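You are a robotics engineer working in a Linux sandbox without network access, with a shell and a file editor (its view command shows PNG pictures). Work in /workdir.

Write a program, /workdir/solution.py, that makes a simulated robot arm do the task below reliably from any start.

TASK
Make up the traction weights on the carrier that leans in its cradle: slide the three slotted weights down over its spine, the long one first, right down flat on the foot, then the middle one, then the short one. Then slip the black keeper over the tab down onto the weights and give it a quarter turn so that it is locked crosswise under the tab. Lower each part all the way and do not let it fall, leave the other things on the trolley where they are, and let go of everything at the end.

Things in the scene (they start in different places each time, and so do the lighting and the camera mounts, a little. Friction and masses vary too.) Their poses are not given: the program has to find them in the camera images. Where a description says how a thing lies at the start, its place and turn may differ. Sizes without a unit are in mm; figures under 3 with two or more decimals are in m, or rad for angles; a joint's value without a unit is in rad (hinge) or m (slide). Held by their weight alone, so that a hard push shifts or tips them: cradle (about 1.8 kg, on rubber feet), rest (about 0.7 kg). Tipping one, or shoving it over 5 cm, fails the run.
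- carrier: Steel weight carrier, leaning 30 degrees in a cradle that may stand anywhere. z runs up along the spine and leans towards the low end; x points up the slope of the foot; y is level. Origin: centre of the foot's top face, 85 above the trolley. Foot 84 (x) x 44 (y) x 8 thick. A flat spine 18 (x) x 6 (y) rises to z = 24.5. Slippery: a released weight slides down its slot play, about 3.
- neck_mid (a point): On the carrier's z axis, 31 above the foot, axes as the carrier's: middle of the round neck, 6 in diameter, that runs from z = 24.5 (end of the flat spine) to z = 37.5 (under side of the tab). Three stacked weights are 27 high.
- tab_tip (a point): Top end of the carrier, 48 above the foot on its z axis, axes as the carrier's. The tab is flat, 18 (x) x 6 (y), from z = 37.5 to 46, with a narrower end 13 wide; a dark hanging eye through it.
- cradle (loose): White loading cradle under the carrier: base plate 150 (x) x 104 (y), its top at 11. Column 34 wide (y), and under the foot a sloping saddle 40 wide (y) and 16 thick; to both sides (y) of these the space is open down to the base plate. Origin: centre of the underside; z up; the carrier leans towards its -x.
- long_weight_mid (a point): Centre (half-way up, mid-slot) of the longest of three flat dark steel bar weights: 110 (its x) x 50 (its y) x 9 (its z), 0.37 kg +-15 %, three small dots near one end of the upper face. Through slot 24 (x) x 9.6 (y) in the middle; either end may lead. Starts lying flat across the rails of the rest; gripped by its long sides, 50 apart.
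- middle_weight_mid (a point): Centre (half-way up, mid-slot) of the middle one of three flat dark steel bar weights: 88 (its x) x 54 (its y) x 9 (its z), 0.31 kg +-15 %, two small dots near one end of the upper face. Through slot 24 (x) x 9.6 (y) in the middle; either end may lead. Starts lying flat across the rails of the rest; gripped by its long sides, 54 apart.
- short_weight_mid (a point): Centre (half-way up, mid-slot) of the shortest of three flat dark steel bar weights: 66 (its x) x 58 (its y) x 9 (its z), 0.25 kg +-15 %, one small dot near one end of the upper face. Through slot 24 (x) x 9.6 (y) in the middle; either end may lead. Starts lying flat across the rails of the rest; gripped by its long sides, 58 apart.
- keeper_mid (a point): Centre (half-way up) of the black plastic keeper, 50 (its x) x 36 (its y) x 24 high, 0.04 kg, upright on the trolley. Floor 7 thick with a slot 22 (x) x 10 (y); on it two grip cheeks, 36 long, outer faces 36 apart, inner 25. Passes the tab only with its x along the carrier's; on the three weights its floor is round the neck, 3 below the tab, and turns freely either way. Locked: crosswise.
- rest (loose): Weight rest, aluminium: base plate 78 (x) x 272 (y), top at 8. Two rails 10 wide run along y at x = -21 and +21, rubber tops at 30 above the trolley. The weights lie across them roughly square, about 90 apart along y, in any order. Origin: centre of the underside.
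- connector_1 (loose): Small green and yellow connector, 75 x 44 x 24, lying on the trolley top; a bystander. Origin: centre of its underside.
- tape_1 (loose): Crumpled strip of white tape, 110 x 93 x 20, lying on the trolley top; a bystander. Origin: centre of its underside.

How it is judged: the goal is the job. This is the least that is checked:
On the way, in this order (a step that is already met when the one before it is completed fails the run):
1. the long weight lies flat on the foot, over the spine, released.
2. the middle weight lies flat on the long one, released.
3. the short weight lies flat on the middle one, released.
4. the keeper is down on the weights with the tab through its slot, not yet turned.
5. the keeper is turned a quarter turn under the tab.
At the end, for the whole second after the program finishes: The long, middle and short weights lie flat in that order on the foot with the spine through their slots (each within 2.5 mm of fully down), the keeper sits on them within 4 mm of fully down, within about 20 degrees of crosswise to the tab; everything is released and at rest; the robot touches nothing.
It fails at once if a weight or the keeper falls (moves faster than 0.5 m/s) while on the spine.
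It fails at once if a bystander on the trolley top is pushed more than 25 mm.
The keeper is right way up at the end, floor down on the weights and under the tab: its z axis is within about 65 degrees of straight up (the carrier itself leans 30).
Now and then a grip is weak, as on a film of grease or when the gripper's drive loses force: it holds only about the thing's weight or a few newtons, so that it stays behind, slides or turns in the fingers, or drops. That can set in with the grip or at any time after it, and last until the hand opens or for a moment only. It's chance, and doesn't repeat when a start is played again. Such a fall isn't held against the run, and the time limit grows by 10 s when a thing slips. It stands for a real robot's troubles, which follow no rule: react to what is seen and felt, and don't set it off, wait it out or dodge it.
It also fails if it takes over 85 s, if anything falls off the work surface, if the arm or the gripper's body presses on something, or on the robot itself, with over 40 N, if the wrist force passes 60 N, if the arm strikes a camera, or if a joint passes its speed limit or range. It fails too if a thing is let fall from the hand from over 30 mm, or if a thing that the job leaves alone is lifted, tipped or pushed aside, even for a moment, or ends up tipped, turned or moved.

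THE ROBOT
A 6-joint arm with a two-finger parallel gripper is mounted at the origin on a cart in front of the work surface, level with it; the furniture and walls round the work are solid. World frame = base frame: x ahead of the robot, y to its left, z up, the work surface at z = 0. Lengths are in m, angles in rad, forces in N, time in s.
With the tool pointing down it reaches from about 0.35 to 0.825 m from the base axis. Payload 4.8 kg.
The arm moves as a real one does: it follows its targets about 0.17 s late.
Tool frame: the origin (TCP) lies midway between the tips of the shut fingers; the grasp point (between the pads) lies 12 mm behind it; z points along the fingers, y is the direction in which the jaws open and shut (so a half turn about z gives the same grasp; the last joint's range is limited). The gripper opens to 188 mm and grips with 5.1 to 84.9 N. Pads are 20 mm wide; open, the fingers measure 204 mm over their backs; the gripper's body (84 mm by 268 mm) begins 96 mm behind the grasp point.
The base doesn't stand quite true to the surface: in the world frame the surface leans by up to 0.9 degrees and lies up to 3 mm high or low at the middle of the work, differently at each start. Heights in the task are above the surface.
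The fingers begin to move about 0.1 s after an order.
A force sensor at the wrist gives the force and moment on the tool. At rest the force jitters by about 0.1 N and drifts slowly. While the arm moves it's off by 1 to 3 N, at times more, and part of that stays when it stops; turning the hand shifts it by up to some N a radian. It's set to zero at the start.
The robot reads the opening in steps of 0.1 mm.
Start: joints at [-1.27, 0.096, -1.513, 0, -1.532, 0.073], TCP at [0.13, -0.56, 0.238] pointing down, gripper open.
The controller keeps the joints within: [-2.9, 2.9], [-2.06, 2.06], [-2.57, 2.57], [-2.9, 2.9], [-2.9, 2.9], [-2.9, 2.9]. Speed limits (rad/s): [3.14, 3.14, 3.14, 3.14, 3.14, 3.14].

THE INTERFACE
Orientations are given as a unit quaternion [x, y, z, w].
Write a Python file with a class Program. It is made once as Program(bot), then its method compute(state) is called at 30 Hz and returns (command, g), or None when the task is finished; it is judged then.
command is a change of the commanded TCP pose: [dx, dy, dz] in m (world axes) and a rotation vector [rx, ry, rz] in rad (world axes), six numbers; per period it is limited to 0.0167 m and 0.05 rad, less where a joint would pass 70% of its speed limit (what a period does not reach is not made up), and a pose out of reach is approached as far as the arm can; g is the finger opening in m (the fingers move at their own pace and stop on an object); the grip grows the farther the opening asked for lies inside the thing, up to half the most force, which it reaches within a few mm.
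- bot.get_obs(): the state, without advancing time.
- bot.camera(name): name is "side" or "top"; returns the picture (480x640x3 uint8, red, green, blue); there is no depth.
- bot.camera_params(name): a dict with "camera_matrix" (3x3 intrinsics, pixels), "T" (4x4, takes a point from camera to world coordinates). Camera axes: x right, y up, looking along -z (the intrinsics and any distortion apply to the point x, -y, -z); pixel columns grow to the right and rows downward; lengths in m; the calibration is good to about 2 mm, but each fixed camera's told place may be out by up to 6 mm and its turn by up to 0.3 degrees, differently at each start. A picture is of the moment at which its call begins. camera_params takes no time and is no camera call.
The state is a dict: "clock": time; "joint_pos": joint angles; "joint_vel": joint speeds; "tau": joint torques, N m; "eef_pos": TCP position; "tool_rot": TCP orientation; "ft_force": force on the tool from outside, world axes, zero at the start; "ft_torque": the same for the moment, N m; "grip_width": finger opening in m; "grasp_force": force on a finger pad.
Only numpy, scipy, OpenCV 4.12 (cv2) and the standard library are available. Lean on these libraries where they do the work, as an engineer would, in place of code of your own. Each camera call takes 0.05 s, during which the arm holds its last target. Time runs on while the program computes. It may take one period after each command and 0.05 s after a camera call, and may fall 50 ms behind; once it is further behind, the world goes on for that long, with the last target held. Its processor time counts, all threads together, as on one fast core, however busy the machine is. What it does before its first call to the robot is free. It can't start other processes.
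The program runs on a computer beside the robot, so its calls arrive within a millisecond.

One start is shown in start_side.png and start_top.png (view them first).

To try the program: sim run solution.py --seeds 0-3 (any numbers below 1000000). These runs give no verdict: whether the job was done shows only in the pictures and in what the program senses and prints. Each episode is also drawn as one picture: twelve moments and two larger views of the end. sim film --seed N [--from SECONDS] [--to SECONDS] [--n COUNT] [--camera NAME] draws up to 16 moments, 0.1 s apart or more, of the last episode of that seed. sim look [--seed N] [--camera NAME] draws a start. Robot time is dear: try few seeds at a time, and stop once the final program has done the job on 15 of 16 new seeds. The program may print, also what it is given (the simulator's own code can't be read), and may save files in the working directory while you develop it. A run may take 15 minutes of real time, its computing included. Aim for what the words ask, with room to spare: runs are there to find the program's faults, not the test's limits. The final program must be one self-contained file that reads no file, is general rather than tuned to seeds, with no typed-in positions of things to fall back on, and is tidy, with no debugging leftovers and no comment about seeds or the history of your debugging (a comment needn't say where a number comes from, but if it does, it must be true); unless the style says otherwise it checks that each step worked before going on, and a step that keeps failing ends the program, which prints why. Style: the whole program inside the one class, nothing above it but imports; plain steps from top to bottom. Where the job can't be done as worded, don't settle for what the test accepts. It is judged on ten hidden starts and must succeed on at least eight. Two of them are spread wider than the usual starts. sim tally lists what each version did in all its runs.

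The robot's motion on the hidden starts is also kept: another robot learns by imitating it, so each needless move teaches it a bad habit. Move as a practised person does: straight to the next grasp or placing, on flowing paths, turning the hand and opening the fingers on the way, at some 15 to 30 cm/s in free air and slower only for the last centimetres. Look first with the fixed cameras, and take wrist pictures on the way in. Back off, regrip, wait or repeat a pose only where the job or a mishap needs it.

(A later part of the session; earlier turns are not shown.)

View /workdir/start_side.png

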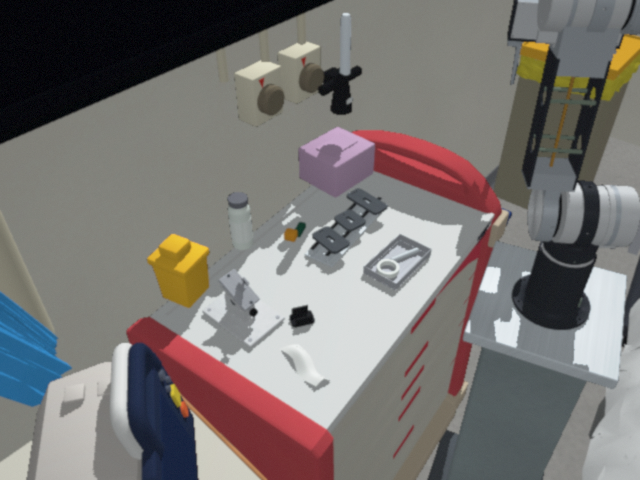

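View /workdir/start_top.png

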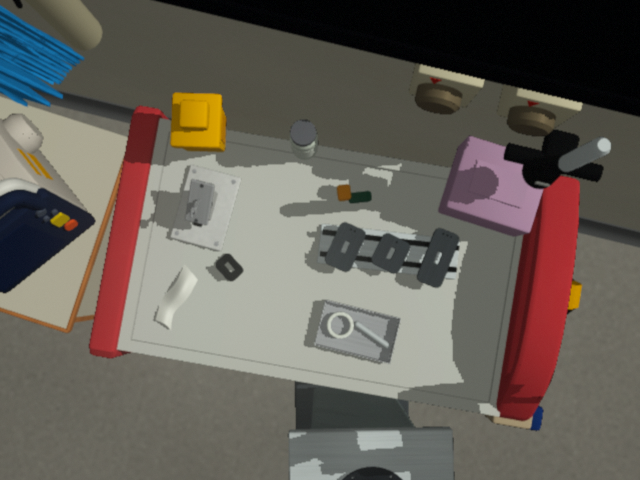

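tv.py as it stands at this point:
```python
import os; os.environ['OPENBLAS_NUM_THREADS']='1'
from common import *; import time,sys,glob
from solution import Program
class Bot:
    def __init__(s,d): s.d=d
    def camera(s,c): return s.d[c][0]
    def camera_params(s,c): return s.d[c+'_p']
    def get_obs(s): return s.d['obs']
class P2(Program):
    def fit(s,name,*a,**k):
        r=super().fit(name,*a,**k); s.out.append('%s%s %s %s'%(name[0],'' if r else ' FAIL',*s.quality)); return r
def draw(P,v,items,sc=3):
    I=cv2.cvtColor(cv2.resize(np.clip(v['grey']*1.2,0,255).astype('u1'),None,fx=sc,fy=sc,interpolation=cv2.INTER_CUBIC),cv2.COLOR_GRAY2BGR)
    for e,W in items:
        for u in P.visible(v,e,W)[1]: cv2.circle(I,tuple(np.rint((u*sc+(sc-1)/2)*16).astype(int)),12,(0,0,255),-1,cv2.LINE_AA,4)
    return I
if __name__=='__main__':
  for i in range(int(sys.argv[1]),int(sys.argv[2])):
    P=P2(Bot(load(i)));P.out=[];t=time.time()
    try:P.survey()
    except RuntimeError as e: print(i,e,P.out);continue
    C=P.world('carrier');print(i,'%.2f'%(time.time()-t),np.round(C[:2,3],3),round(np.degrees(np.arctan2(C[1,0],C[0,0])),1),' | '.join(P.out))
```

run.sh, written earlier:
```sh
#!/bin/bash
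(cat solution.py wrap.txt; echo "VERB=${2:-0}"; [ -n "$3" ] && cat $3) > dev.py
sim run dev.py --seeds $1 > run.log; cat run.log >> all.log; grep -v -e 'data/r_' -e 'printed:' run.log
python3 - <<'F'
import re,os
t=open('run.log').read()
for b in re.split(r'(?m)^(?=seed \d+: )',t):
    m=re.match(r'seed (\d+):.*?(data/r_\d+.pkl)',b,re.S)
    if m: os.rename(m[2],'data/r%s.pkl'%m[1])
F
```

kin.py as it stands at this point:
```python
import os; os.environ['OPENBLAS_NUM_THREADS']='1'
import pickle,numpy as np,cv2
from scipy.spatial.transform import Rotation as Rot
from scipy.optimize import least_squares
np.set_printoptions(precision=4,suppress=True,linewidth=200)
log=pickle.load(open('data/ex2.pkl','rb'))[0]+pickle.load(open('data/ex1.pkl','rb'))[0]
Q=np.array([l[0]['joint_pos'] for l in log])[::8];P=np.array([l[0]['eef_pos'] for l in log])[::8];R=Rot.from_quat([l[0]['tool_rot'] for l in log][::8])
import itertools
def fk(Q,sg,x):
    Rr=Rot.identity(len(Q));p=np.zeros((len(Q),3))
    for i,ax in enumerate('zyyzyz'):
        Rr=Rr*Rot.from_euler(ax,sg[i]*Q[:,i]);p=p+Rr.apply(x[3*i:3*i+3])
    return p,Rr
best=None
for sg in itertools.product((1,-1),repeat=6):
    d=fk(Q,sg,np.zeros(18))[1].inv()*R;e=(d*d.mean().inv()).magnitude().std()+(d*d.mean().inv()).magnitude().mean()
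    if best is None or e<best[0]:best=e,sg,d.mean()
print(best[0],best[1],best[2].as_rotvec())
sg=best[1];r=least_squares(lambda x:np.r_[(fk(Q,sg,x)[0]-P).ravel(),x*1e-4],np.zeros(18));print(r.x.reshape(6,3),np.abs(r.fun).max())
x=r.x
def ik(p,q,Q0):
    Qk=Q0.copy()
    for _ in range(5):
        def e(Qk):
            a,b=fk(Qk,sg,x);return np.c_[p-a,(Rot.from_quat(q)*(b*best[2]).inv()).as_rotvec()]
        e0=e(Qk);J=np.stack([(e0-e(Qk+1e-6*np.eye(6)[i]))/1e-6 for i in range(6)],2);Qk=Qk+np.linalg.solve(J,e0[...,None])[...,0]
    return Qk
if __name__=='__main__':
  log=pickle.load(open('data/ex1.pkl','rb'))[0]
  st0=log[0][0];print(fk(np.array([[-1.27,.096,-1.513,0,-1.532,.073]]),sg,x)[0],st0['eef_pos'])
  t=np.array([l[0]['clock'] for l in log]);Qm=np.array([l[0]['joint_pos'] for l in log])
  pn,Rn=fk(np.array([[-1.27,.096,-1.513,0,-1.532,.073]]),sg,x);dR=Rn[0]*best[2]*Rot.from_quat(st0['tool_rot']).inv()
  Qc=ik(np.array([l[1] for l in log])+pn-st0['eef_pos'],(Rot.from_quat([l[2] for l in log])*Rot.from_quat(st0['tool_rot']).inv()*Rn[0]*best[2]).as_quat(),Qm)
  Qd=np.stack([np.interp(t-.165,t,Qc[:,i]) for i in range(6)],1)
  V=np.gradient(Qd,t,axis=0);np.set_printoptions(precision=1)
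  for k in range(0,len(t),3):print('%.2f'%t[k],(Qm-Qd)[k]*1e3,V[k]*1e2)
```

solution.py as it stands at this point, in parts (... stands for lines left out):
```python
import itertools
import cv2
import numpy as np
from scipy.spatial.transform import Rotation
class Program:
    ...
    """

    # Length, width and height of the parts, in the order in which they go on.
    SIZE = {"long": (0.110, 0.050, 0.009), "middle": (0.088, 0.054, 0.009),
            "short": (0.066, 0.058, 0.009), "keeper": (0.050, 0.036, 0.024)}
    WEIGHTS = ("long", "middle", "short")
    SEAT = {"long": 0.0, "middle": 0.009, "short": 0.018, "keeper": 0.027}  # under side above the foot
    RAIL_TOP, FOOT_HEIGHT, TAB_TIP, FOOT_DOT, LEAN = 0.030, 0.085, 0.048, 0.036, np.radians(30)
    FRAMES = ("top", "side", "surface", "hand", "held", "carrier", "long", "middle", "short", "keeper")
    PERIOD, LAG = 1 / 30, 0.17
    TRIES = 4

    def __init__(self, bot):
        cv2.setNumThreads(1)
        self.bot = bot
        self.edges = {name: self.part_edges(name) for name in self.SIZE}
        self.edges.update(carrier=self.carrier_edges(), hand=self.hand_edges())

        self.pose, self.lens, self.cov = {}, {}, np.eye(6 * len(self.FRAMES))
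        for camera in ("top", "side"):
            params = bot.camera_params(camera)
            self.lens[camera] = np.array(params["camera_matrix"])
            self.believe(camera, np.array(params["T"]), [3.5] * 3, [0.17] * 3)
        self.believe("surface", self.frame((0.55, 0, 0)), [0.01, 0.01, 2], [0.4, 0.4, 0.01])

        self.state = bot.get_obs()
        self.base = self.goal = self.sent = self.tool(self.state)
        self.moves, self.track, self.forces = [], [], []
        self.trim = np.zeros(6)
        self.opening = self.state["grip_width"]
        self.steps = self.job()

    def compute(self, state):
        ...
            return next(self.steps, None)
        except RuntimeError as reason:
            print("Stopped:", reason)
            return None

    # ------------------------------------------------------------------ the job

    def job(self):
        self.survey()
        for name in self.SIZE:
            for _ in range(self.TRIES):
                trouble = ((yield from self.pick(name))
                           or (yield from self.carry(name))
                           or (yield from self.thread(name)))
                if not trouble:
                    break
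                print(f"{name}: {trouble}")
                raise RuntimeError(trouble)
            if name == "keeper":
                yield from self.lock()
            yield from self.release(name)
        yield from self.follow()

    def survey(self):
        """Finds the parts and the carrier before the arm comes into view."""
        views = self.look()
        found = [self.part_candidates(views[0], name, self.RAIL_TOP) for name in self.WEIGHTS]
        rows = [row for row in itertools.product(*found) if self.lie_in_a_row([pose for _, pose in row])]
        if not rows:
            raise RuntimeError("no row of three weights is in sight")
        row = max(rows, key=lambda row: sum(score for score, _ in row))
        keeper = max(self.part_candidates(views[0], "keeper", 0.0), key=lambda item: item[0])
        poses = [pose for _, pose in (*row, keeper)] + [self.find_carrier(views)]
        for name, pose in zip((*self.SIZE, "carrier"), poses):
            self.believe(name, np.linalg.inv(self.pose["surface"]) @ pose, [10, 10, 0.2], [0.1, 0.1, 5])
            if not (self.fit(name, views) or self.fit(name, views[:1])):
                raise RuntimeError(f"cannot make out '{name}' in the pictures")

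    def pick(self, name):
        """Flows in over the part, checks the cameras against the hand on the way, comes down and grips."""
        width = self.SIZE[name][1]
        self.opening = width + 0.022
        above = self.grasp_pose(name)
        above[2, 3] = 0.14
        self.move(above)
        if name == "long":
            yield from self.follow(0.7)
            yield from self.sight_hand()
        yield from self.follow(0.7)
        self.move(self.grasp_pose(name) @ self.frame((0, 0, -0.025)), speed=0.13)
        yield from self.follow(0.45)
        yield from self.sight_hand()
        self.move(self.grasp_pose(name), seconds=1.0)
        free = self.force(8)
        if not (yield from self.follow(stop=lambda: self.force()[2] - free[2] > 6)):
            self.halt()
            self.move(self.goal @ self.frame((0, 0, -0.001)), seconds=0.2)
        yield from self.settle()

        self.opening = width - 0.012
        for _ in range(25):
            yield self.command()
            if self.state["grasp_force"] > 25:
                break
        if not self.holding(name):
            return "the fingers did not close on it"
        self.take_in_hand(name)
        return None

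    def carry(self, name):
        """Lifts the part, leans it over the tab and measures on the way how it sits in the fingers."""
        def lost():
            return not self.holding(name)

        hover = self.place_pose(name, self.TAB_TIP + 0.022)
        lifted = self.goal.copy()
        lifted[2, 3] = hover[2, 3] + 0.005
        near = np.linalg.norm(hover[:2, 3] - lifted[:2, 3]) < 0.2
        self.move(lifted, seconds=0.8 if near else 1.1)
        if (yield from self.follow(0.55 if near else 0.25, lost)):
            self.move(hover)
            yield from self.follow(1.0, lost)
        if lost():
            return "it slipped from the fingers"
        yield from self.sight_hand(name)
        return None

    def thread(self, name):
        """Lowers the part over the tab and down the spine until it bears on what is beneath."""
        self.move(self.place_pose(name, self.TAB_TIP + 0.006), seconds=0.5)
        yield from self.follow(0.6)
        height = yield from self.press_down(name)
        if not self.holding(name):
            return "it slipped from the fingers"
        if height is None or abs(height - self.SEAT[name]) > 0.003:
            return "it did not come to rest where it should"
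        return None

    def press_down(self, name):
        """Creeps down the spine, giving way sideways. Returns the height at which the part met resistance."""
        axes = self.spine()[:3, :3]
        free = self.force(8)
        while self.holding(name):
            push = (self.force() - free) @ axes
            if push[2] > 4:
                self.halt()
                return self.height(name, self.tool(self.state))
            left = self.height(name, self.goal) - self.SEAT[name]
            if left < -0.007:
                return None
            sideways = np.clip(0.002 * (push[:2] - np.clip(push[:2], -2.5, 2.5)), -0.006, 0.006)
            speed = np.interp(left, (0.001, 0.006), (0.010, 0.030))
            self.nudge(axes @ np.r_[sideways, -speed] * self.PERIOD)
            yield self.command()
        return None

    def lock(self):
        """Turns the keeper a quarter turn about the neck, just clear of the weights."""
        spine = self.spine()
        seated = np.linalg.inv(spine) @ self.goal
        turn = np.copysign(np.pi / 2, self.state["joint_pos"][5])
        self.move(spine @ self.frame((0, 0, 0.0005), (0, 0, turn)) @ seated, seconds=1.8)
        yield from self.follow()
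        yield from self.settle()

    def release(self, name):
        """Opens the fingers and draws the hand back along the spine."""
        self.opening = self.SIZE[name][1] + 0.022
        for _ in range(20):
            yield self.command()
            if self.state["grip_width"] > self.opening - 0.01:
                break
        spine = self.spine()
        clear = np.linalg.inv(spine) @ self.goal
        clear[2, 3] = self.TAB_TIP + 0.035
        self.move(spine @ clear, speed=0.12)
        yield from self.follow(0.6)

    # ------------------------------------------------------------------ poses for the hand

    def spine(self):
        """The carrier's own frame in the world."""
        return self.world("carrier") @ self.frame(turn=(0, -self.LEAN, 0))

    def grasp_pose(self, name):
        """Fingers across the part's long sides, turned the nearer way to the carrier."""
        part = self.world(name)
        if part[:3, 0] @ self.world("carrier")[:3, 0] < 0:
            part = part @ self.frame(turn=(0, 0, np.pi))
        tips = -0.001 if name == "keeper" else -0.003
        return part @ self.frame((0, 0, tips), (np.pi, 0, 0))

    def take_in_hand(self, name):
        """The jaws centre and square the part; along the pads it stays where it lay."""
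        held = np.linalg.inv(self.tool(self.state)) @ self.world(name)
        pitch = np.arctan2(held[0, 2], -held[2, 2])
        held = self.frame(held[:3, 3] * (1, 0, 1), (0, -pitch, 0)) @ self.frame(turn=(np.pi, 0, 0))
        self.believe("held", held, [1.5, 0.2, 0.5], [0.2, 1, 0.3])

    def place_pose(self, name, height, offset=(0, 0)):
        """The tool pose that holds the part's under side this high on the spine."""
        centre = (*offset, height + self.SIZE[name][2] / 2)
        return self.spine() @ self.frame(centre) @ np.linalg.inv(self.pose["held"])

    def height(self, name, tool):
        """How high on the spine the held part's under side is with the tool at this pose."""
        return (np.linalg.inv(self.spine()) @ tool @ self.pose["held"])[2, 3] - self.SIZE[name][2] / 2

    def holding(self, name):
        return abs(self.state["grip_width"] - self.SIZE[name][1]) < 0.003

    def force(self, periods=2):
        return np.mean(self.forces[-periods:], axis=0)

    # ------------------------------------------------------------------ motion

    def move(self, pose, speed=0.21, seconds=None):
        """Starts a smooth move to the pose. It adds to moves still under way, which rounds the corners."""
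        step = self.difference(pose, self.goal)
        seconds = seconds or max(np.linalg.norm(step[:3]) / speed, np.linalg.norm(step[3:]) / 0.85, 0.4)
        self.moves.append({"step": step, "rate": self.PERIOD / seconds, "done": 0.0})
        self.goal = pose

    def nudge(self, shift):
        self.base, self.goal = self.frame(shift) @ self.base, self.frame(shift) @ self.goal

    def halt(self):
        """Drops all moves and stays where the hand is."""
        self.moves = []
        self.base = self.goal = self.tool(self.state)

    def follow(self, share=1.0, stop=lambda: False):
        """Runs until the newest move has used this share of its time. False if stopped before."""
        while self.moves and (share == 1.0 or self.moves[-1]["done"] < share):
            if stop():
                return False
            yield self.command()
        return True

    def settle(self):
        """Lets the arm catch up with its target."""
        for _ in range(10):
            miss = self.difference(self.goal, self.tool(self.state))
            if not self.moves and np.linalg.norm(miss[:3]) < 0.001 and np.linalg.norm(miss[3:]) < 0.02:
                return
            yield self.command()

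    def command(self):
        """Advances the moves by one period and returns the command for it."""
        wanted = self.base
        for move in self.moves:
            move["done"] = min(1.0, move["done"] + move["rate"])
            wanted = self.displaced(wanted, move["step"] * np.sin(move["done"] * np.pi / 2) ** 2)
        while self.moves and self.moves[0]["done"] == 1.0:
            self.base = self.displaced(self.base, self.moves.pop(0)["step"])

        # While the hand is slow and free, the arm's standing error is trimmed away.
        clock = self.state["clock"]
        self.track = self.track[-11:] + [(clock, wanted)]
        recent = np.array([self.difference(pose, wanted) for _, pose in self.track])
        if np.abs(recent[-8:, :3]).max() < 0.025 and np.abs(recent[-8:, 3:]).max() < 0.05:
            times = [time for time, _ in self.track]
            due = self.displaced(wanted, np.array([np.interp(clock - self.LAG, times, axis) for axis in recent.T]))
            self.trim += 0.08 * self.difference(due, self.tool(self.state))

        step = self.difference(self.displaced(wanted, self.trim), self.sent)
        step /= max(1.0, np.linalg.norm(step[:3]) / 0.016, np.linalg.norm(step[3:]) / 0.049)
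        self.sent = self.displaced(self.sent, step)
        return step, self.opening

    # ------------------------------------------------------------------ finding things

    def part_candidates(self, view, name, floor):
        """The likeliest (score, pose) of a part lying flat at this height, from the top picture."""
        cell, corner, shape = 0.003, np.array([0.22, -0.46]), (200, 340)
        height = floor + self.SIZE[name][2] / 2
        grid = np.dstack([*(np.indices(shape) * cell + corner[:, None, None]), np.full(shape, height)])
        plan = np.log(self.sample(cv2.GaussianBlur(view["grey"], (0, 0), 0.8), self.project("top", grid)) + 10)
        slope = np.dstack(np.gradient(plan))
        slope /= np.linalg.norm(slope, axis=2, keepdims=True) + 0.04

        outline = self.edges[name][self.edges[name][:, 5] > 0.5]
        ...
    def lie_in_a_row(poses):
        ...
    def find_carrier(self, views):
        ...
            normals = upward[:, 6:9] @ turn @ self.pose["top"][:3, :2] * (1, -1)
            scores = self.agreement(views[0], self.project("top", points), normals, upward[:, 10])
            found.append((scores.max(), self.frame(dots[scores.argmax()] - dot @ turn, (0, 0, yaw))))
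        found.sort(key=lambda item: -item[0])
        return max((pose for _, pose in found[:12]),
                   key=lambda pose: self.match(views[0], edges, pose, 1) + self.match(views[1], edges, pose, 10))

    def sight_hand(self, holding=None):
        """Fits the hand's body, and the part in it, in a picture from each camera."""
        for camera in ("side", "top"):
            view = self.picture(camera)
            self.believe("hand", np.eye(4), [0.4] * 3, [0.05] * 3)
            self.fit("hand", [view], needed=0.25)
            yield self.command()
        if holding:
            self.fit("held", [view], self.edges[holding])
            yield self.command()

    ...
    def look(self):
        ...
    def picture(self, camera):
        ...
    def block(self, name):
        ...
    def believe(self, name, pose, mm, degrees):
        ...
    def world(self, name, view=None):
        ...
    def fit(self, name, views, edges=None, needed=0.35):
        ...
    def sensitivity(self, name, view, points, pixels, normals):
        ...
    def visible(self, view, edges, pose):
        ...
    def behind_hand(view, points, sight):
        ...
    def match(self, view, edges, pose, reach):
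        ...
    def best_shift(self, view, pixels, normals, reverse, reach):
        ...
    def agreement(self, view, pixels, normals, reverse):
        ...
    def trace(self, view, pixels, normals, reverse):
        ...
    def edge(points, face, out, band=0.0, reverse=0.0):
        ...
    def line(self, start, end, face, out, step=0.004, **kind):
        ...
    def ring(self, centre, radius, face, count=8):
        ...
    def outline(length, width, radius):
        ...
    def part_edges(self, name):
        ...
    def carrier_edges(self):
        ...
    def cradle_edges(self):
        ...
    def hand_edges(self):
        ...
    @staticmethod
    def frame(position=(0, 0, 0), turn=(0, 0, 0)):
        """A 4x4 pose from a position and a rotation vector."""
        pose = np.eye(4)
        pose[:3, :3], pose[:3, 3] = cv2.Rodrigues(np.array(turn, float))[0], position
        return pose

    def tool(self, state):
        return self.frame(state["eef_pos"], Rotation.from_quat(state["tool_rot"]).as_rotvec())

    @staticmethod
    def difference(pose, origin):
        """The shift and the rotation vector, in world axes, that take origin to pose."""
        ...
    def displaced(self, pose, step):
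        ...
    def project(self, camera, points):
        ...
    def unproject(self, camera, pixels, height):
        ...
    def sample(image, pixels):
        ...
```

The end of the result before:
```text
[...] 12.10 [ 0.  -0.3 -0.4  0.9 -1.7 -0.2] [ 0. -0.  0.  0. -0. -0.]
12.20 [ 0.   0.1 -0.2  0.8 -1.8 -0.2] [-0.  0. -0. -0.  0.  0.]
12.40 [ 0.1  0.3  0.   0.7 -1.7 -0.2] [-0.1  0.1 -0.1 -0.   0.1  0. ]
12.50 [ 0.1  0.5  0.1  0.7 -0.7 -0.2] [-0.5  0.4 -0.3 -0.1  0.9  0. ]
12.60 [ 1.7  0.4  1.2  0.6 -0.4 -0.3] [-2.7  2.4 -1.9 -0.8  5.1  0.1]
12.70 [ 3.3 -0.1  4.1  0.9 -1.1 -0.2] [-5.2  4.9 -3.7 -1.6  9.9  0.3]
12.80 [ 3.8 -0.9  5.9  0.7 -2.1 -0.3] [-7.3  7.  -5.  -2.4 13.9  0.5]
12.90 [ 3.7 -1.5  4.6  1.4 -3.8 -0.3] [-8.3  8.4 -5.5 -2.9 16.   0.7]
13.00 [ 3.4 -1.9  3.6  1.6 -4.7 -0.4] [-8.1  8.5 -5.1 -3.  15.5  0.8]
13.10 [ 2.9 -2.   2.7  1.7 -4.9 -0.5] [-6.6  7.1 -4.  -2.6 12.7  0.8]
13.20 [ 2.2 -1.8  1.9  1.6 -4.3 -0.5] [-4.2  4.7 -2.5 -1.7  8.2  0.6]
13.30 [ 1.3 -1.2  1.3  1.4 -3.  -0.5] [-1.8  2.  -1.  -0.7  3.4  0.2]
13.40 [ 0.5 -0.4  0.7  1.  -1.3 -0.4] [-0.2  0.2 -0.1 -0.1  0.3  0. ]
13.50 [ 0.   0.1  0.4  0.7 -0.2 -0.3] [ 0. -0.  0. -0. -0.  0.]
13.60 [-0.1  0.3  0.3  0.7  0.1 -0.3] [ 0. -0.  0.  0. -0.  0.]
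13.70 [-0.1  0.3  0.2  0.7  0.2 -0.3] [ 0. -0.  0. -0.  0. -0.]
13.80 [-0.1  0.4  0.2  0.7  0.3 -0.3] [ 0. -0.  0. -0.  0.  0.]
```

```bash
cd /workdir; cat > t4.py <<'E'
from tv import *
np.set_printoptions(precision=1,suppress=True,linewidth=200)
for i in range(24): print(i,(load(i)['obs']['joint_pos']-[-1.27,.096,-1.513,0,-1.532,.073])*1e3,end=' | ' if i%3<2 else '\n')
def mk(P,c,g,tool,gap):
    g=g.astype('f4');level = 8 * (cv2.blur(g, (5, 5)) + 10)
    return dict(camera=c,grey=g,slope=cv2.merge([cv2.Sobel(g,-1,1,0)/level,cv2.Sobel(g,-1,0,1)/level]),tool=tool,gap=gap)
def rep(P,t):
    print(t,P.out[-1],'rail',np.array([P.world(n)[2,3]*1e3-4.5 for n in P.WEIGHTS]),'long xy',P.world('long')[:2,3]*1e3,'carrier',P.spine()[:3,3]*1e3,'tilt',np.degrees(P.pose['surface'][2,:2]),np.sqrt(np.diag(P.cov)[14:17])*[1e3,57,57])
P=P2(Bot(load(0)));P.out=[];P.survey();rep(P,'survey')
L,V,_,_=pickle.load(open('data/r0.pkl','rb'))
for t,ph,c,g,tool,gap,_,_ in V[2:]:
    P.believe("hand", np.eye(4), [0.4] * 3, [0.05] * 3);P.fit('hand',[mk(P,c,g,tool,gap)],needed=.25);rep(P,'%.2f %s'%(t,c))
P=P2(Bot(load(0)));P.out=[];P.survey()
for st,t,s in pickle.load(open('data/ex1.pkl','rb'))[1][1:]:
    for c,g in(('side',s),('top',t)):
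        P.believe("hand", np.eye(4), [0.4] * 3, [0.05] * 3);P.fit('hand',[mk(P,c,cv2.cvtColor(g,cv2.COLOR_RGB2GRAY),P.tool(st),.05)],needed=.25);rep(P,c)
E
python3 t4.py
```

```text
0 [-0.1  5.3 -0.2  4.6  3.5  0.3] | 1 [-3.8  5.5 -7.2  4.5  3.4  0.2] | 2 [ 0.8  5.3 -0.2  4.6 -0.4  0.4]
3 [ 3.5  5.3 -0.2  4.5  3.8  0.5] | 4 [-3.7  5.5 -7.3  4.7  3.4  0.1] | 5 [ 0.3  5.3 -0.2  4.6  2.4  0.3]
6 [-3.7  5.4 -7.1  4.7  3.4  0.1] | 7 [ 3.5  5.5 -7.2  4.6  3.5  0.5] | 8 [-1.8  5.2 -0.2  4.7  3.4  0.2]
9 [-3.7  5.5 -7.2  4.5  3.4  0.2] | 10 [-2.4  5.3 -0.1  4.6  2.5  0.1] | 11 [-0.1  5.3 -0.2  4.6  3.9  0.3]
12 [ 1.1  5.5 -7.1  4.7  3.4  0.4] | 13 [-2.7  5.5 -7.2  4.7  3.8  0.2] | 14 [ 0.1  5.3 -0.1  4.6  3.4  0.3]
15 [ 1.5  5.5 -7.2  4.6  3.5  0.4] | 16 [-2.1  5.5 -7.2  4.8  3.4  0.2] | 17 [ 1.9  5.5 -7.2  4.6  3.7  0.4]
18 [ 3.6  5.3 -0.1  4.5  3.3  0.6] | 19 [ 3.5  5.4 -7.1  4.6  3.4  0.5] | 20 [ 0.4  5.5 -7.   4.7  3.9  0.4]
21 [-3.8  5.3 -0.1  4.6  3.8  0.2] | 22 [-3.2  5.5 -7.2  4.7  3.4  0.1] | 23 [-0.2  5.5 -7.1  4.7  3.4  0.3]
survey c [0.64, 0.67] 1.3 rail [26.7 29.3 29.6] long xy [ 453.2 -162.7] carrier [511.6 221.8  85.2] tilt [-0.1  0.5] [1.8 0.2 0.3]
2.65 side h [0.85] 1.9 rail [25.8 28.5 28.9] long xy [ 450.8 -163.4] carrier [509.  221.2  84.8] tilt [-0.1  0.6] [1.5 0.2 0.3]
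2.73 top h [0.66] 3.8 rail [27.6 30.2 30.5] long xy [ 449.6 -160.2] carrier [507.5 223.4  86.1] tilt [-0.2  0.5] [1.1 0.1 0.3]
3.12 side h [0.84] 0.8 rail [27.8 30.4 30.8] long xy [ 449.5 -160.3] carrier [507.1 223.2  86.4] tilt [-0.2  0.5] [1.  0.1 0.2]
3.20 top h [0.82] 1.3 rail [27.8 30.4 30.7] long xy [ 449.6 -160.3] carrier [507.1 223.1  86.2] tilt [-0.2  0.5] [1.  0.1 0.2]
7.08 side h [0.6] 0.7 rail [27.7 30.3 30.7] long xy [ 449.6 -160.3] carrier [507.  223.1  86.4] tilt [-0.1  0.6] [0.9 0.1 0.2]
7.17 top h [0.75] 1.4 rail [27.8 30.5 30.8] long xy [ 449.7 -160. ] carrier [507.  223.4  86.6] tilt [-0.1  0.6] [0.8 0.1 0.2]
11.75 side h [0.89] 0.6 rail [28.  30.6 31. ] long xy [ 449.7 -160. ] carrier [506.9 223.3  86.8] tilt [-0.2  0.6] [0.8 0.1 0.2]
11.83 top h [0.53] 0.3 rail [28.  30.7 31.1] long xy [ 449.7 -160. ] carrier [506.8 223.3  86.8] tilt [-0.2  0.6] [0.8 0.1 0.2]
13.95 top h [0.56] 0.9 rail [28.  30.7 31. ] long xy [ 449.9 -160. ] carrier [506.9 223.4  86.8] tilt [-0.1  0.6] [0.8 0.1 0.2]
13.95 side h [0.82] 0.8 rail [28.3 30.9 31.3] long xy [ 449.9 -160. ] carrier [506.8 223.3  87.1] tilt [-0.2  0.6] [0.7 0.1 0.2]
side h [0.74] 3.0 rail [26.  28.6 28.9] long xy [ 450.1 -163.7] carrier [508.2 220.9  84.6] tilt [-0.1  0.6] [1.4 0.2 0.3]
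top h [0.77] 4.5 rail [27.6 30.1 30.3] long xy [ 449.6 -160.4] carrier [507.3 223.1  85.8] tilt [-0.1  0.5] [1.1 0.1 0.3]
side h [0.87] 1.0 rail [28.  30.6 30.8] long xy [ 449.6 -160.5] carrier [507.  222.9  86.3] tilt [-0.2  0.5] [1.  0.1 0.3]
top h [0.83] 0.9 rail [28.3 30.8 31.1] long xy [ 449.6 -160. ] carrier [506.9 223.3  86.6] tilt [-0.2  0.5] [0.9 0.1 0.2]
side h [0.86] 0.4 rail [28.5 31.  31.2] long xy [ 449.6 -160. ] carrier [506.8 223.2  86.7] tilt [-0.2  0.5] [0.8 0.1 0.2]
top h [0.82] 1.1 rail [28.7 31.2 31.5] long xy [ 449.6 -159.7] carrier [506.7 223.5  86.9] tilt [-0.2  0.5] [0.8 0.1 0.2]
side h [0.87] 0.3 rail [28.8 31.3 31.5] long xy [ 449.6 -159.7] carrier [506.5 223.4  87. ] tilt [-0.2  0.5] [0.8 0.1 0.2]
top h [0.81] 0.7 rail [28.9 31.4 31.6] long xy [ 449.6 -159.5] carrier [506.4 223.6  87.1] tilt [-0.2  0.5] [0.7 0.1 0.2]
side h [0.8] 0.4 rail [29.  31.5 31.7] long xy [ 449.6 -159.5] carrier [506.3 223.6  87.2] tilt [-0.2  0.5] [0.7 0.1 0.2]
top h [0.78] 0.1 rail [29.  31.5 31.7] long xy [ 449.6 -159.5] carrier [506.3 223.6  87.2] tilt [-0.2  0.5] [0.7 0.1 0.2]
side h [0.56] 1.5 rail [28.9 31.5 31.8] long xy [ 449.6 -159.5] carrier [506.5 223.5  87.4] tilt [-0.2  0.5] [0.7 0.1 0.2]
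top h [0.82] 1.5 rail [29.  31.5 31.8] long xy [ 449.7 -159.4] carrier [506.5 223.6  87.4] tilt [-0.2  0.5] [0.7 0.1 0.2]
side h [0.54] 1.6 rail [28.9 31.5 31.8] long xy [ 449.7 -159.4] carrier [506.6 223.6  87.5] tilt [-0.2  0.5] [0.7 0.1 0.2]
top h [0.78] 1.7 rail [29.  31.5 31.9] long xy [ 449.8 -159.4] carrier [506.7 223.6  87.5] tilt [-0.2  0.5] [0.7 0.1 0.2]
```

```bash
cd /workdir; python3 - <<'E'
s=open('solution.py').read()
def rep(a,b):
    global s
    assert s.count(a)==1,a
    s=s.replace(a,b)
rep('''    PERIOD, LAG = 1 / 30, 0.17
''','''    START, START_YAW = (0.13, -0.56, 0.238), -1.343  # the arm's commanded pose at the start
    PERIOD, LAG = 1 / 30, 0.19
''')
rep('''self.sent = self.tool(self.state)
        self.moves, self.track''','''self.sent = self.pointing_down(self.START, self.START_YAW)
        self.moves, self.track''')
a=s.index('    def job(self):');b=s.index('    # ------------------------------------------------------------------ motion')
s=s[:a]+'''    def job(self):
        self.survey()
        for name in self.SIZE:
            for attempt in range(self.TRIES):
                trouble = ((yield from self.pick(name, attempt))
                           or (yield from self.carry(name))
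                           or (yield from self.thread(name))
                           or (name == "keeper" and (yield from self.lock())))
                if not trouble:
                    yield from self.release(name)
                    break
                print(f"{name}: {trouble}")
                yield from self.recover(name)
                if self.is_home(name):
                    break
            else:
                raise RuntimeError(f"'{name}' is not in place after {self.TRIES} tries")
        yield from self.follow()
        yield from self.settle()

    def survey(self):
        """Finds the parts and the carrier before the arm comes into view."""
        views = self.look()
        found = [self.part_candidates(views[0], name, self.RAIL_TOP) for name in self.WEIGHTS]
        rows = [row for row in itertools.product(*found) if self.lie_in_a_row([pose for _, pose in row])]
        if not rows:
            raise RuntimeError("no row of three weights is in sight")
        row = max(rows, key=lambda row: sum(score for score, _ in row))
        keeper = max(self.part_candidates(views[0], "keeper", 0.0), key=lambda item: item[0])
        poses = [pose for _, pose in (*row, keeper)] + [self.find_carrier(views)]
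        to_surface = np.linalg.inv(self.pose["surface"])
        for name, pose in zip((*self.SIZE, "carrier"), poses):
            self.believe(name, to_surface @ pose, [10, 10, 0.2], [0.1, 0.1, 5])
            if not (self.fit(name, views) or self.fit(name, views[:1])):
                raise RuntimeError(f"cannot make out '{name}' in the pictures")

    def pick(self, name, attempt):
        """Flows in over the part, checks the cameras against the hand on the way, comes down and grips."""
        width = self.SIZE[name][1]
        self.opening = width + 0.022
        grasp = self.grasp_pose(name)
        rise = np.clip(self.goal[2, 3], 0.09, 0.14) - grasp[2, 3]
        self.move(grasp @ self.frame((0, 0, -max(rise, 0.06))))
        yield from self.follow(0.7)
        if name == "long" and attempt == 0:
            yield from self.sight_hand()
        self.move(self.grasp_pose(name) @ self.frame((0, 0, -0.025)), speed=0.12)
        yield from self.follow(0.45)
        if name == "long" and attempt == 0:
            yield from self.sight_hand()
        self.move(self.grasp_pose(name), seconds=1.0)
        if not (yield from self.follow(stop=self.touches())):
            self.halt()
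            self.move(self.goal @ self.frame((0, 0, -0.001)), seconds=0.2)
        yield from self.settle()

        self.opening = width - 0.012
        for _ in range(25):
            yield self.command()
            if self.state["grasp_force"] > self.FIRM:
                break
        if not self.firm(name):
            return "no firm grip"
        self.take_in_hand(name)
        return None

    def carry(self, name):
        """Lifts the part, leans it over the tab and measures on the way how it sits in the fingers."""
        if self.on_spine(self.world(name)):
            return None

        def lost():
            return not self.holding(name)

        hover = self.place_pose(name, self.TAB_TIP + 0.028)
        lifted = self.goal.copy()
        lifted[2, 3] = max(hover[2, 3], lifted[2, 3] + 0.03)
        near = np.linalg.norm(hover[:2, 3] - lifted[:2, 3]) < 0.2
        self.move(lifted, seconds=0.8 if near else 1.1)
        if (yield from self.follow(0.55 if near else 0.3, lost)):
            self.move(hover)
            yield from self.follow(0.95, lost)
        if lost():
            return "it slipped from the fingers"
        yield from self.sight_hand(name)
        return None

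    def thread(self, name):
        """Lowers the part over the tab and down the spine. If it catches, tries a little to each side."""
        height = self.height(name, self.goal)
        start = min(height + 0.001, self.TAB_TIP + 0.016)
        for offset in self.SEARCH:
            self.move(self.place_pose(name, start, np.multiply(offset, 1e-3)), seconds=0.45)
            yield from self.follow(0.6 if start > self.TAB_TIP + 0.01 else 1.0)
            height = yield from self.press_down(name)
            if not self.holding(name):
                return "it slipped from the fingers"
            if height is None:
                return "no seat was felt"
            if abs(height - self.SEAT[name]) < 0.003:
                return None
            if min(abs(height - self.TAB_TIP), abs(height - self.SHOULDER)) > 0.004:
                return "it came to rest at the wrong height"
            start = height + 0.004
            self.move(self.goal @ self.frame((0, 0, -0.003)), seconds=0.25)
            yield from self.follow()
        raise RuntimeError(f"'{name}' will not go down the spine")

    def press_down(self, name):
        """Creeps down the spine, giving way sideways. Returns the height at which the part met resistance."""
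        axes = self.spine()[:3, :3]
        free = self.force(8)
        while self.holding(name):
            push = (self.force() - free) @ axes
            if push[2] > 4:
                self.halt()
                return self.height(name, self.tool(self.state))
            left = self.height(name, self.goal) - self.SEAT[name]
            if left < -0.006:
                return None
            sideways = np.clip(0.002 * (push[:2] - np.clip(push[:2], -2.5, 2.5)), -0.006, 0.006)
            speed = np.interp(left, (0.001, 0.006), (0.010, 0.030))
            self.nudge(axes @ np.r_[sideways, -speed] * self.PERIOD)
            yield self.command()
        return None

    def lock(self):
        """Turns the keeper about the neck, just clear of the weights, until it lies crosswise."""
        spine = self.spine()
        seated = np.linalg.inv(spine) @ self.goal
        yaw = self.yaw(seated @ self.pose["held"])
        turn = np.copysign(np.pi / 2, self.state["joint_pos"][5] if abs(yaw) < 0.3 else yaw) - yaw
        self.move(spine @ self.frame((0, 0, 0.0005), (0, 0, turn)) @ seated, seconds=1.8)
        free = self.state["ft_torque"] @ spine[:3, 2]

        def jammed():
            return not self.holding("keeper") or abs(self.state["ft_torque"] @ spine[:3, 2] - free) > 0.6

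        if not (yield from self.follow(stop=jammed)):
            return "it did not turn freely"
        yield from self.settle()
        return None

    def release(self, name):
        """Opens the fingers and draws the hand straight back."""
        on_spine = self.on_spine(self.goal)
        self.opening = self.SIZE[name][1] + (0.034 if on_spine else 0.022)
        for _ in range(20):
            yield self.command()
            if self.state["grip_width"] > self.opening - 0.015:
                break
        back = max(0.0, (0.155 if on_spine else 0.11) - self.goal[2, 3]) / -self.goal[2, 2]
        self.move(self.goal @ self.frame((0, 0, -back)), speed=0.12)
        yield from self.follow(0.6)

    def recover(self, name):
        """Lets go, clears the view no more than it must, and finds the part again."""
        self.halt()
        place = self.goal[:3, 3]
        stayed = np.linalg.norm(place - self.world(name)[:3, 3]) < 0.04 and not self.on_spine(self.goal)
        yield from self.release(name)
        if stayed:
            yield from self.follow()
            if self.find_where_it_lay(name):
                return
        for swing in (0.55, 1.0):
            bearing = max(np.arctan2(place[1], place[0]) - swing, -1.2)
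            self.move(self.pointing_down((0.42 * np.cos(bearing), 0.42 * np.sin(bearing), 0.2), bearing))
            yield from self.follow()
            if self.find_anywhere(name):
                return
        raise RuntimeError(f"'{name}' is lost or lies so that it cannot be taken")

    # ------------------------------------------------------------------ poses and checks

    def spine(self):
        """The carrier's own frame in the world."""
        return self.world("carrier") @ self.frame(turn=(0, -self.LEAN, 0))

    def grasp_pose(self, name):
        """Fingers across the part's long sides, turned the nearer way to the carrier."""
        part = self.world(name)
        if part[:3, 0] @ self.world("carrier")[:3, 0] < 0:
            part = part @ self.frame(turn=(0, 0, np.pi))
        tips = -0.001 if name == "keeper" else -0.003
        return part @ self.frame((0, 0, tips), (np.pi, 0, 0))

    def take_in_hand(self, name):
        """The jaws centre and square the part; along the pads it stays where it lay."""
        held = np.linalg.inv(self.tool(self.state)) @ self.world(name)
        pitch = np.arctan2(held[0, 2], -held[2, 2])
        held = self.frame(held[:3, 3] * (1, 0, 1), (0, -pitch, 0)) @ self.frame(turn=(np.pi, 0, 0))
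        self.believe("held", held, [1.5, 0.2, 0.7], [0.2, 1, 0.3])

    def place_pose(self, name, height, offset=(0, 0)):
        """The tool pose that holds the part's under side this high on the spine."""
        centre = (*offset, height + self.SIZE[name][2] / 2)
        yaw = self.yaw(np.linalg.inv(self.spine()) @ self.world(name))
        turned = self.on_spine(self.world(name)) and name == "keeper" and abs(yaw) > 0.3
        return self.spine() @ self.frame(centre, (0, 0, yaw if turned else 0)) @ np.linalg.inv(self.pose["held"])

    def height(self, name, tool):
        """How high on the spine the held part's under side is with the tool at this pose."""
        return (np.linalg.inv(self.spine()) @ tool @ self.pose["held"])[2, 3] - self.SIZE[name][2] / 2

    def on_spine(self, pose):
        x, y, z = (np.linalg.inv(self.spine()) @ pose)[:3, 3]
        return np.hypot(x, y) < 0.015 and -0.01 < z < self.TAB_TIP + 0.015

    def is_home(self, name):
        """Whether the part was last seen right down on the spine, and the keeper also crosswise."""
        local = np.linalg.inv(self.spine()) @ self.world(name)
        down = abs(local[2, 3] - self.SIZE[name][2] / 2 - self.SEAT[name]) < 0.003
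        return self.on_spine(self.world(name)) and down and (name != "keeper" or abs(self.yaw(local)) > 1.4)

    def holding(self, name):
        return abs(self.state["grip_width"] - self.SIZE[name][1]) < 0.003

    def firm(self, name):
        return self.holding(name) and self.state["grasp_force"] > self.FIRM

    def force(self, periods=2):
        return np.mean(self.forces[-periods:], axis=0)

    def touches(self):
        """A test that comes true when something holds the hand up."""
        free = self.force(8)[2]
        return lambda: self.force()[2] - free > 5

'''+s[b:]
rep('''    TRIES = 4
''','''    FIRM, TRIES = 25, 5
    SEARCH = ((0, 0), (0, 2), (0, -2), (3.5, 0), (-3.5, 0), (0, 4), (0, -4), (3.5, 2.5), (3.5, -2.5),
              (-3.5, 2.5), (-3.5, -2.5), (7, 0), (-7, 0))  # mm along and across the slot
''')
rep('''    RAIL_TOP, FOOT_HEIGHT, TAB_TIP, FOOT_DOT, LEAN = 0.030, 0.085, 0.048, 0.036, np.radians(30)
''','''    SHOULDER, TAB_TIP = 0.0245, 0.048
    RAIL_TOP, FOOT_HEIGHT, FOOT_DOT, LEAN = 0.030, 0.085, 0.036, np.radians(30)
''')
rep('''        if np.abs(recent[-8:, :3]).max() < 0.025 and np.abs(recent[-8:, 3:]).max() < 0.05:''','''        if np.abs(recent[:, :3]).max() < 0.015 and np.abs(recent[:, 3:]).max() < 0.03:''')
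rep("self.track[-11:]","self.track[-13:]")
rep("self.trim += 0.08","self.trim += 0.03")
rep('''    def sight_hand(''','''    def find_where_it_lay(self, name):
        """Looks from the side for a part that was hardly lifted."""
        view, old = self.picture("side"), self.pose[name]
        poses = [old @ self.frame((x, y, 0), (0, 0, yaw)) for x in np.arange(-0.016, 0.017, 0.004)
                 for y in (-0.004, 0, 0.004) for yaw in (-0.1, 0, 0.1)]
        pose = max(poses, key=lambda pose: self.match(view, self.edges[name], self.pose["surface"] @ pose, 0))
        self.believe(name, pose, [2, 2, 0.2], [0.1, 0.1, 3])
        return self.fit(name, [view], needed=0.45)

    def find_anywhere(self, name):
        """Looks for a part on the spine or fallen on the trolley, lying flat or propped on something."""
        views, half = self.look(), self.SIZE[name][2] / 2
        eye, to_surface = self.pose["top"][:3, 3], np.linalg.inv(self.pose["surface"])
        others = [self.world(other) for other in list(self.SIZE)[list(self.SIZE).index(name) + 1:]]

        def best(poses, reach):
            return max(((sum(self.match(view, self.edges[name], pose, reach) for view in views), pose)
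                        for pose in poses), key=lambda item: item[0])

        heights = [self.SEAT[name], self.SHOULDER] if name != "keeper" else [self.SEAT[name], 0.0375]
        yaws = np.radians(np.arange(-90, 90, 15)) if name == "keeper" else [0]
        options = [(*best([self.spine() @ self.frame((x, 0, z + half), (0, 0, yaw))
                           for x in (-0.009, -0.006, -0.003, 0) for z in heights for yaw in yaws], 1), 0.5)]
        found = sorted(self.part_candidates(views[0], name, 0.015), key=lambda item: -item[0])
        found = [pose for _, pose in found
                 if all(np.linalg.norm(pose[:2, 3] - other[:2, 3]) > 0.02 for other in others + [self.spine()])]
        for pose in found[:2]:
            def at(z):
                return self.frame((eye - pose[:3, 3]) * (z + half - pose[2, 3]) / (eye[2] - pose[2, 3])) @ pose

            ground = (self.pose["surface"] @ self.frame(((to_surface @ pose)[:3, 3] * (1, 1, 0))))[2, 3]
            score, flat = best([at(ground + z) for z in (0, 0.011, self.RAIL_TOP, self.RAIL_TOP + 0.009)], 1)
            options.append((score + 0.05, flat, 0.5))
            tilts = np.radians(np.arange(-36, 37, 12))
            options.append((*best([at(ground + z) @ self.frame(turn=(a, b, 0)) for z in np.arange(0.005, 0.04, 0.008)
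                                   for a in tilts for b in tilts], 1), 6))
        score, pose, slack = max(options, key=lambda item: item[0])
        print("   options", [(round(o[0], 2), np.round(o[1][:3, 3] * 1e3), np.round(o[1][:3, 2], 2)) for o in options])
        self.believe(name, to_surface @ pose, [3, 3, slack], [slack, slack, 4])
        return self.fit(name, views, needed=0.3)

    def sight_hand(''')
rep('''    def tool(self, state):''','''    def pointing_down(self, position, yaw):
        return self.frame(position, (0, 0, yaw)) @ self.frame(turn=(np.pi, 0, 0))

    @staticmethod
    def yaw(pose):
        """The turn about z of a thing whose two ends are alike, within a quarter turn of zero."""
        return (np.arctan2(pose[1, 0], pose[0, 0]) + np.pi / 2) % np.pi - np.pi / 2

    def tool(self, state):''')
open('solution.py','w').write(s)
E
python3 t4.py | tail -26 | head -8; cat >> wrap.txt <<'E'
_c=Program.compute
def compute(s,st):
    f=st['grasp_force'];p=getattr(s,'pf',0);s.pf=f
    if p>30 and f<=30 and s.opening<st['grip_width']: s.state=st;s.say('   WEAK',s.phase,'f %.1f'%f,np.round(st['eef_pos']*1e3))
    return _c(s,st)
Program.compute=compute
E
./run.sh 0-3
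```

```text
21 [-3.8  5.3 -0.1  4.6  3.8  0.2] | 22 [-3.2  5.5 -7.2  4.7  3.4  0.1] | 23 [-0.2  5.5 -7.1  4.7  3.4  0.3]
survey c [0.63, 0.68] 0.4 rail [26.7 27.4 28.1] long xy [ 453.  -162.9] carrier [511.5 221.7  84.8] tilt [0.  0.5] [1.8 0.2 0.3]
2.65 side h [0.85] 1.6 rail [26.  26.8 27.6] long xy [ 450.9 -163.8] carrier [509.2 220.8  84.5] tilt [0.  0.5] [1.4 0.2 0.3]
2.73 top h [0.66] 4.7 rail [27.9 28.6 29.4] long xy [ 449.6 -160.2] carrier [507.6 223.4  86.1] tilt [-0.1  0.5] [1.1 0.1 0.2]
3.12 side h [0.84] 0.9 rail [28.3 29.  29.7] long xy [ 449.5 -160.3] carrier [507.2 223.1  86.4] tilt [-0.1  0.5] [1.  0.1 0.2]
3.20 top h [0.82] 1.3 rail [28.3 29.  29.7] long xy [ 449.6 -160.1] carrier [507.2 223.1  86.3] tilt [-0.1  0.5] [1.  0.1 0.2]
7.08 side h [0.6] 0.8 rail [28.2 29.  29.8] long xy [ 449.6 -160.1] carrier [507.1 223.1  86.5] tilt [-0.1  0.5] [0.9 0.1 0.2]
7.17 top h [0.75] 1.5 rail [28.4 29.2 30. ] long xy [ 449.7 -159.9] carrier [507.  223.4  86.8] tilt [-0.1  0.5] [0.8 0.1 0.2]
seed 0: ran (36.18 s, 0.72 s of it while the program computed)
  peaks (forces smoothed over 0.04 s; joint_speed as a share of its limit): {'wrist_N': 11.51, 'joint_speed': 0.55}
    9.98 press_down long -> -0.7 xy [0.3 0.2] F [-3.3 -1.5  3.9]
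    17.85 press_down middle -> -0.5 xy [0.3 0.2] F [-3.6 -1.2  2.8]
    24.55 press_down short -> -0.3 xy [0.2 0.1] F [-2.7 -1.2  2.3]
    31.65 press_down keeper -> -0.1 xy [0.3 0.2] F [-1.7 -1.   5.1]
seed 1: ran (39.37 s, 0.83 s of it while the program computed)
  peaks (forces smoothed over 0.04 s; joint_speed as a share of its limit): {'wrist_N': 9.71, 'joint_speed': 0.43}
    10.70 press_down long -> -0.5 xy [0.6 0.1] F [-3.7  1.2  3.2]
    19.00 press_down middle -> -0.9 xy [ 0.2 -0.1] F [-2.8  0.9  1.8]
    26.97 press_down short -> -1.0 xy [0.7 0. ] F [-2.3  1.2  1.8]
    34.93 press_down keeper -> -0.2 xy [ 0.7 -0. ] F [-2.1  0.9  5. ]
seed 2: ran (41.45 s, 0.77 s of it while the program computed)
  peaks (forces smoothed over 0.04 s; joint_speed as a share of its limit): {'wrist_N': 12.53, 'joint_speed': 0.57}
    10.00 press_down long -> -0.1 xy [-0.2 -0.2] F [-2.5 -0.4  2.9]
    18.57 press_down middle -> -0.5 xy [-0.2 -0.3] F [-2.8 -0.1  4.1]
    22.70    WEAK carry short f 10.8 [ 401. -170.   27.]
    22.90 carry short -> it slipped from the fingers w 52.8 f 0.0
    short: it slipped from the fingers
    30.58 press_down short -> -0.3 xy [-0.3 -0.3] F [-1.9 -0.4  3.3]
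    36.92 press_down keeper -> 0.2 xy [ 0.1 -0.1] F [-1.1 -0.5  4.6]
seed 3: ran (41.58 s, 1.12 s of it while the program computed)
  peaks (forces smoothed over 0.04 s; joint_speed as a share of its limit): {'wrist_N': 19.44, 'joint_speed': 0.56}
    10.44 press_down long -> -1.3 xy [ 0.2 -0. ] F [-4.  -0.6  3.4]
    18.01 press_down middle -> 0.0 xy [ 0.2 -0. ] F [-2.6 -0.2  3.3]
    25.31 press_down short -> -0.4 xy [0.1 0. ] F [-2.1  0.1  2. ]
    29.68    WEAK carry keeper f 23.8 [398. 203. 156.]
    31.94 press_down keeper -> 3.6 xy [ 0.1 -0.1] F [-2.  -0.2  4.6]
    31.94 thread keeper -> it came to rest at the wrong height w 35.6 f 42.5
    keeper: it came to rest at the wrong height
       options [(np.float64(1.6), array([456., 209., 112.]), array([-0.5 ,  0.01,  0.86])), (np.float64(1.29), array([463., 216.,  21.]), array([0., 0., 1.])), (np.float64(1.27), array([463., 216.,  15.]), array([ 0.  , -0.21,  0.98])), (np.float64(1.1), array([ 433., -125.,   19.]), array([0., 0., 1.])), (np.float64(1.12), array([ 433., -122.,   37.]), array([ 0.29, -0.35,  0.89]))]
    37.32 press_down keeper -> -0.2 xy [-0.7 -1.4] F [-2.9 -0.5 16.2]
seed 0 drawn, picture: /workdir/pics/film_33_0.png
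seed 1 drawn, picture: /workdir/pics/film_33_1.png
seed 2 drawn, picture: /workdir/pics/film_33_2.png
seed 3 drawn, picture: /workdir/pics/film_33_3.png
4 run
```

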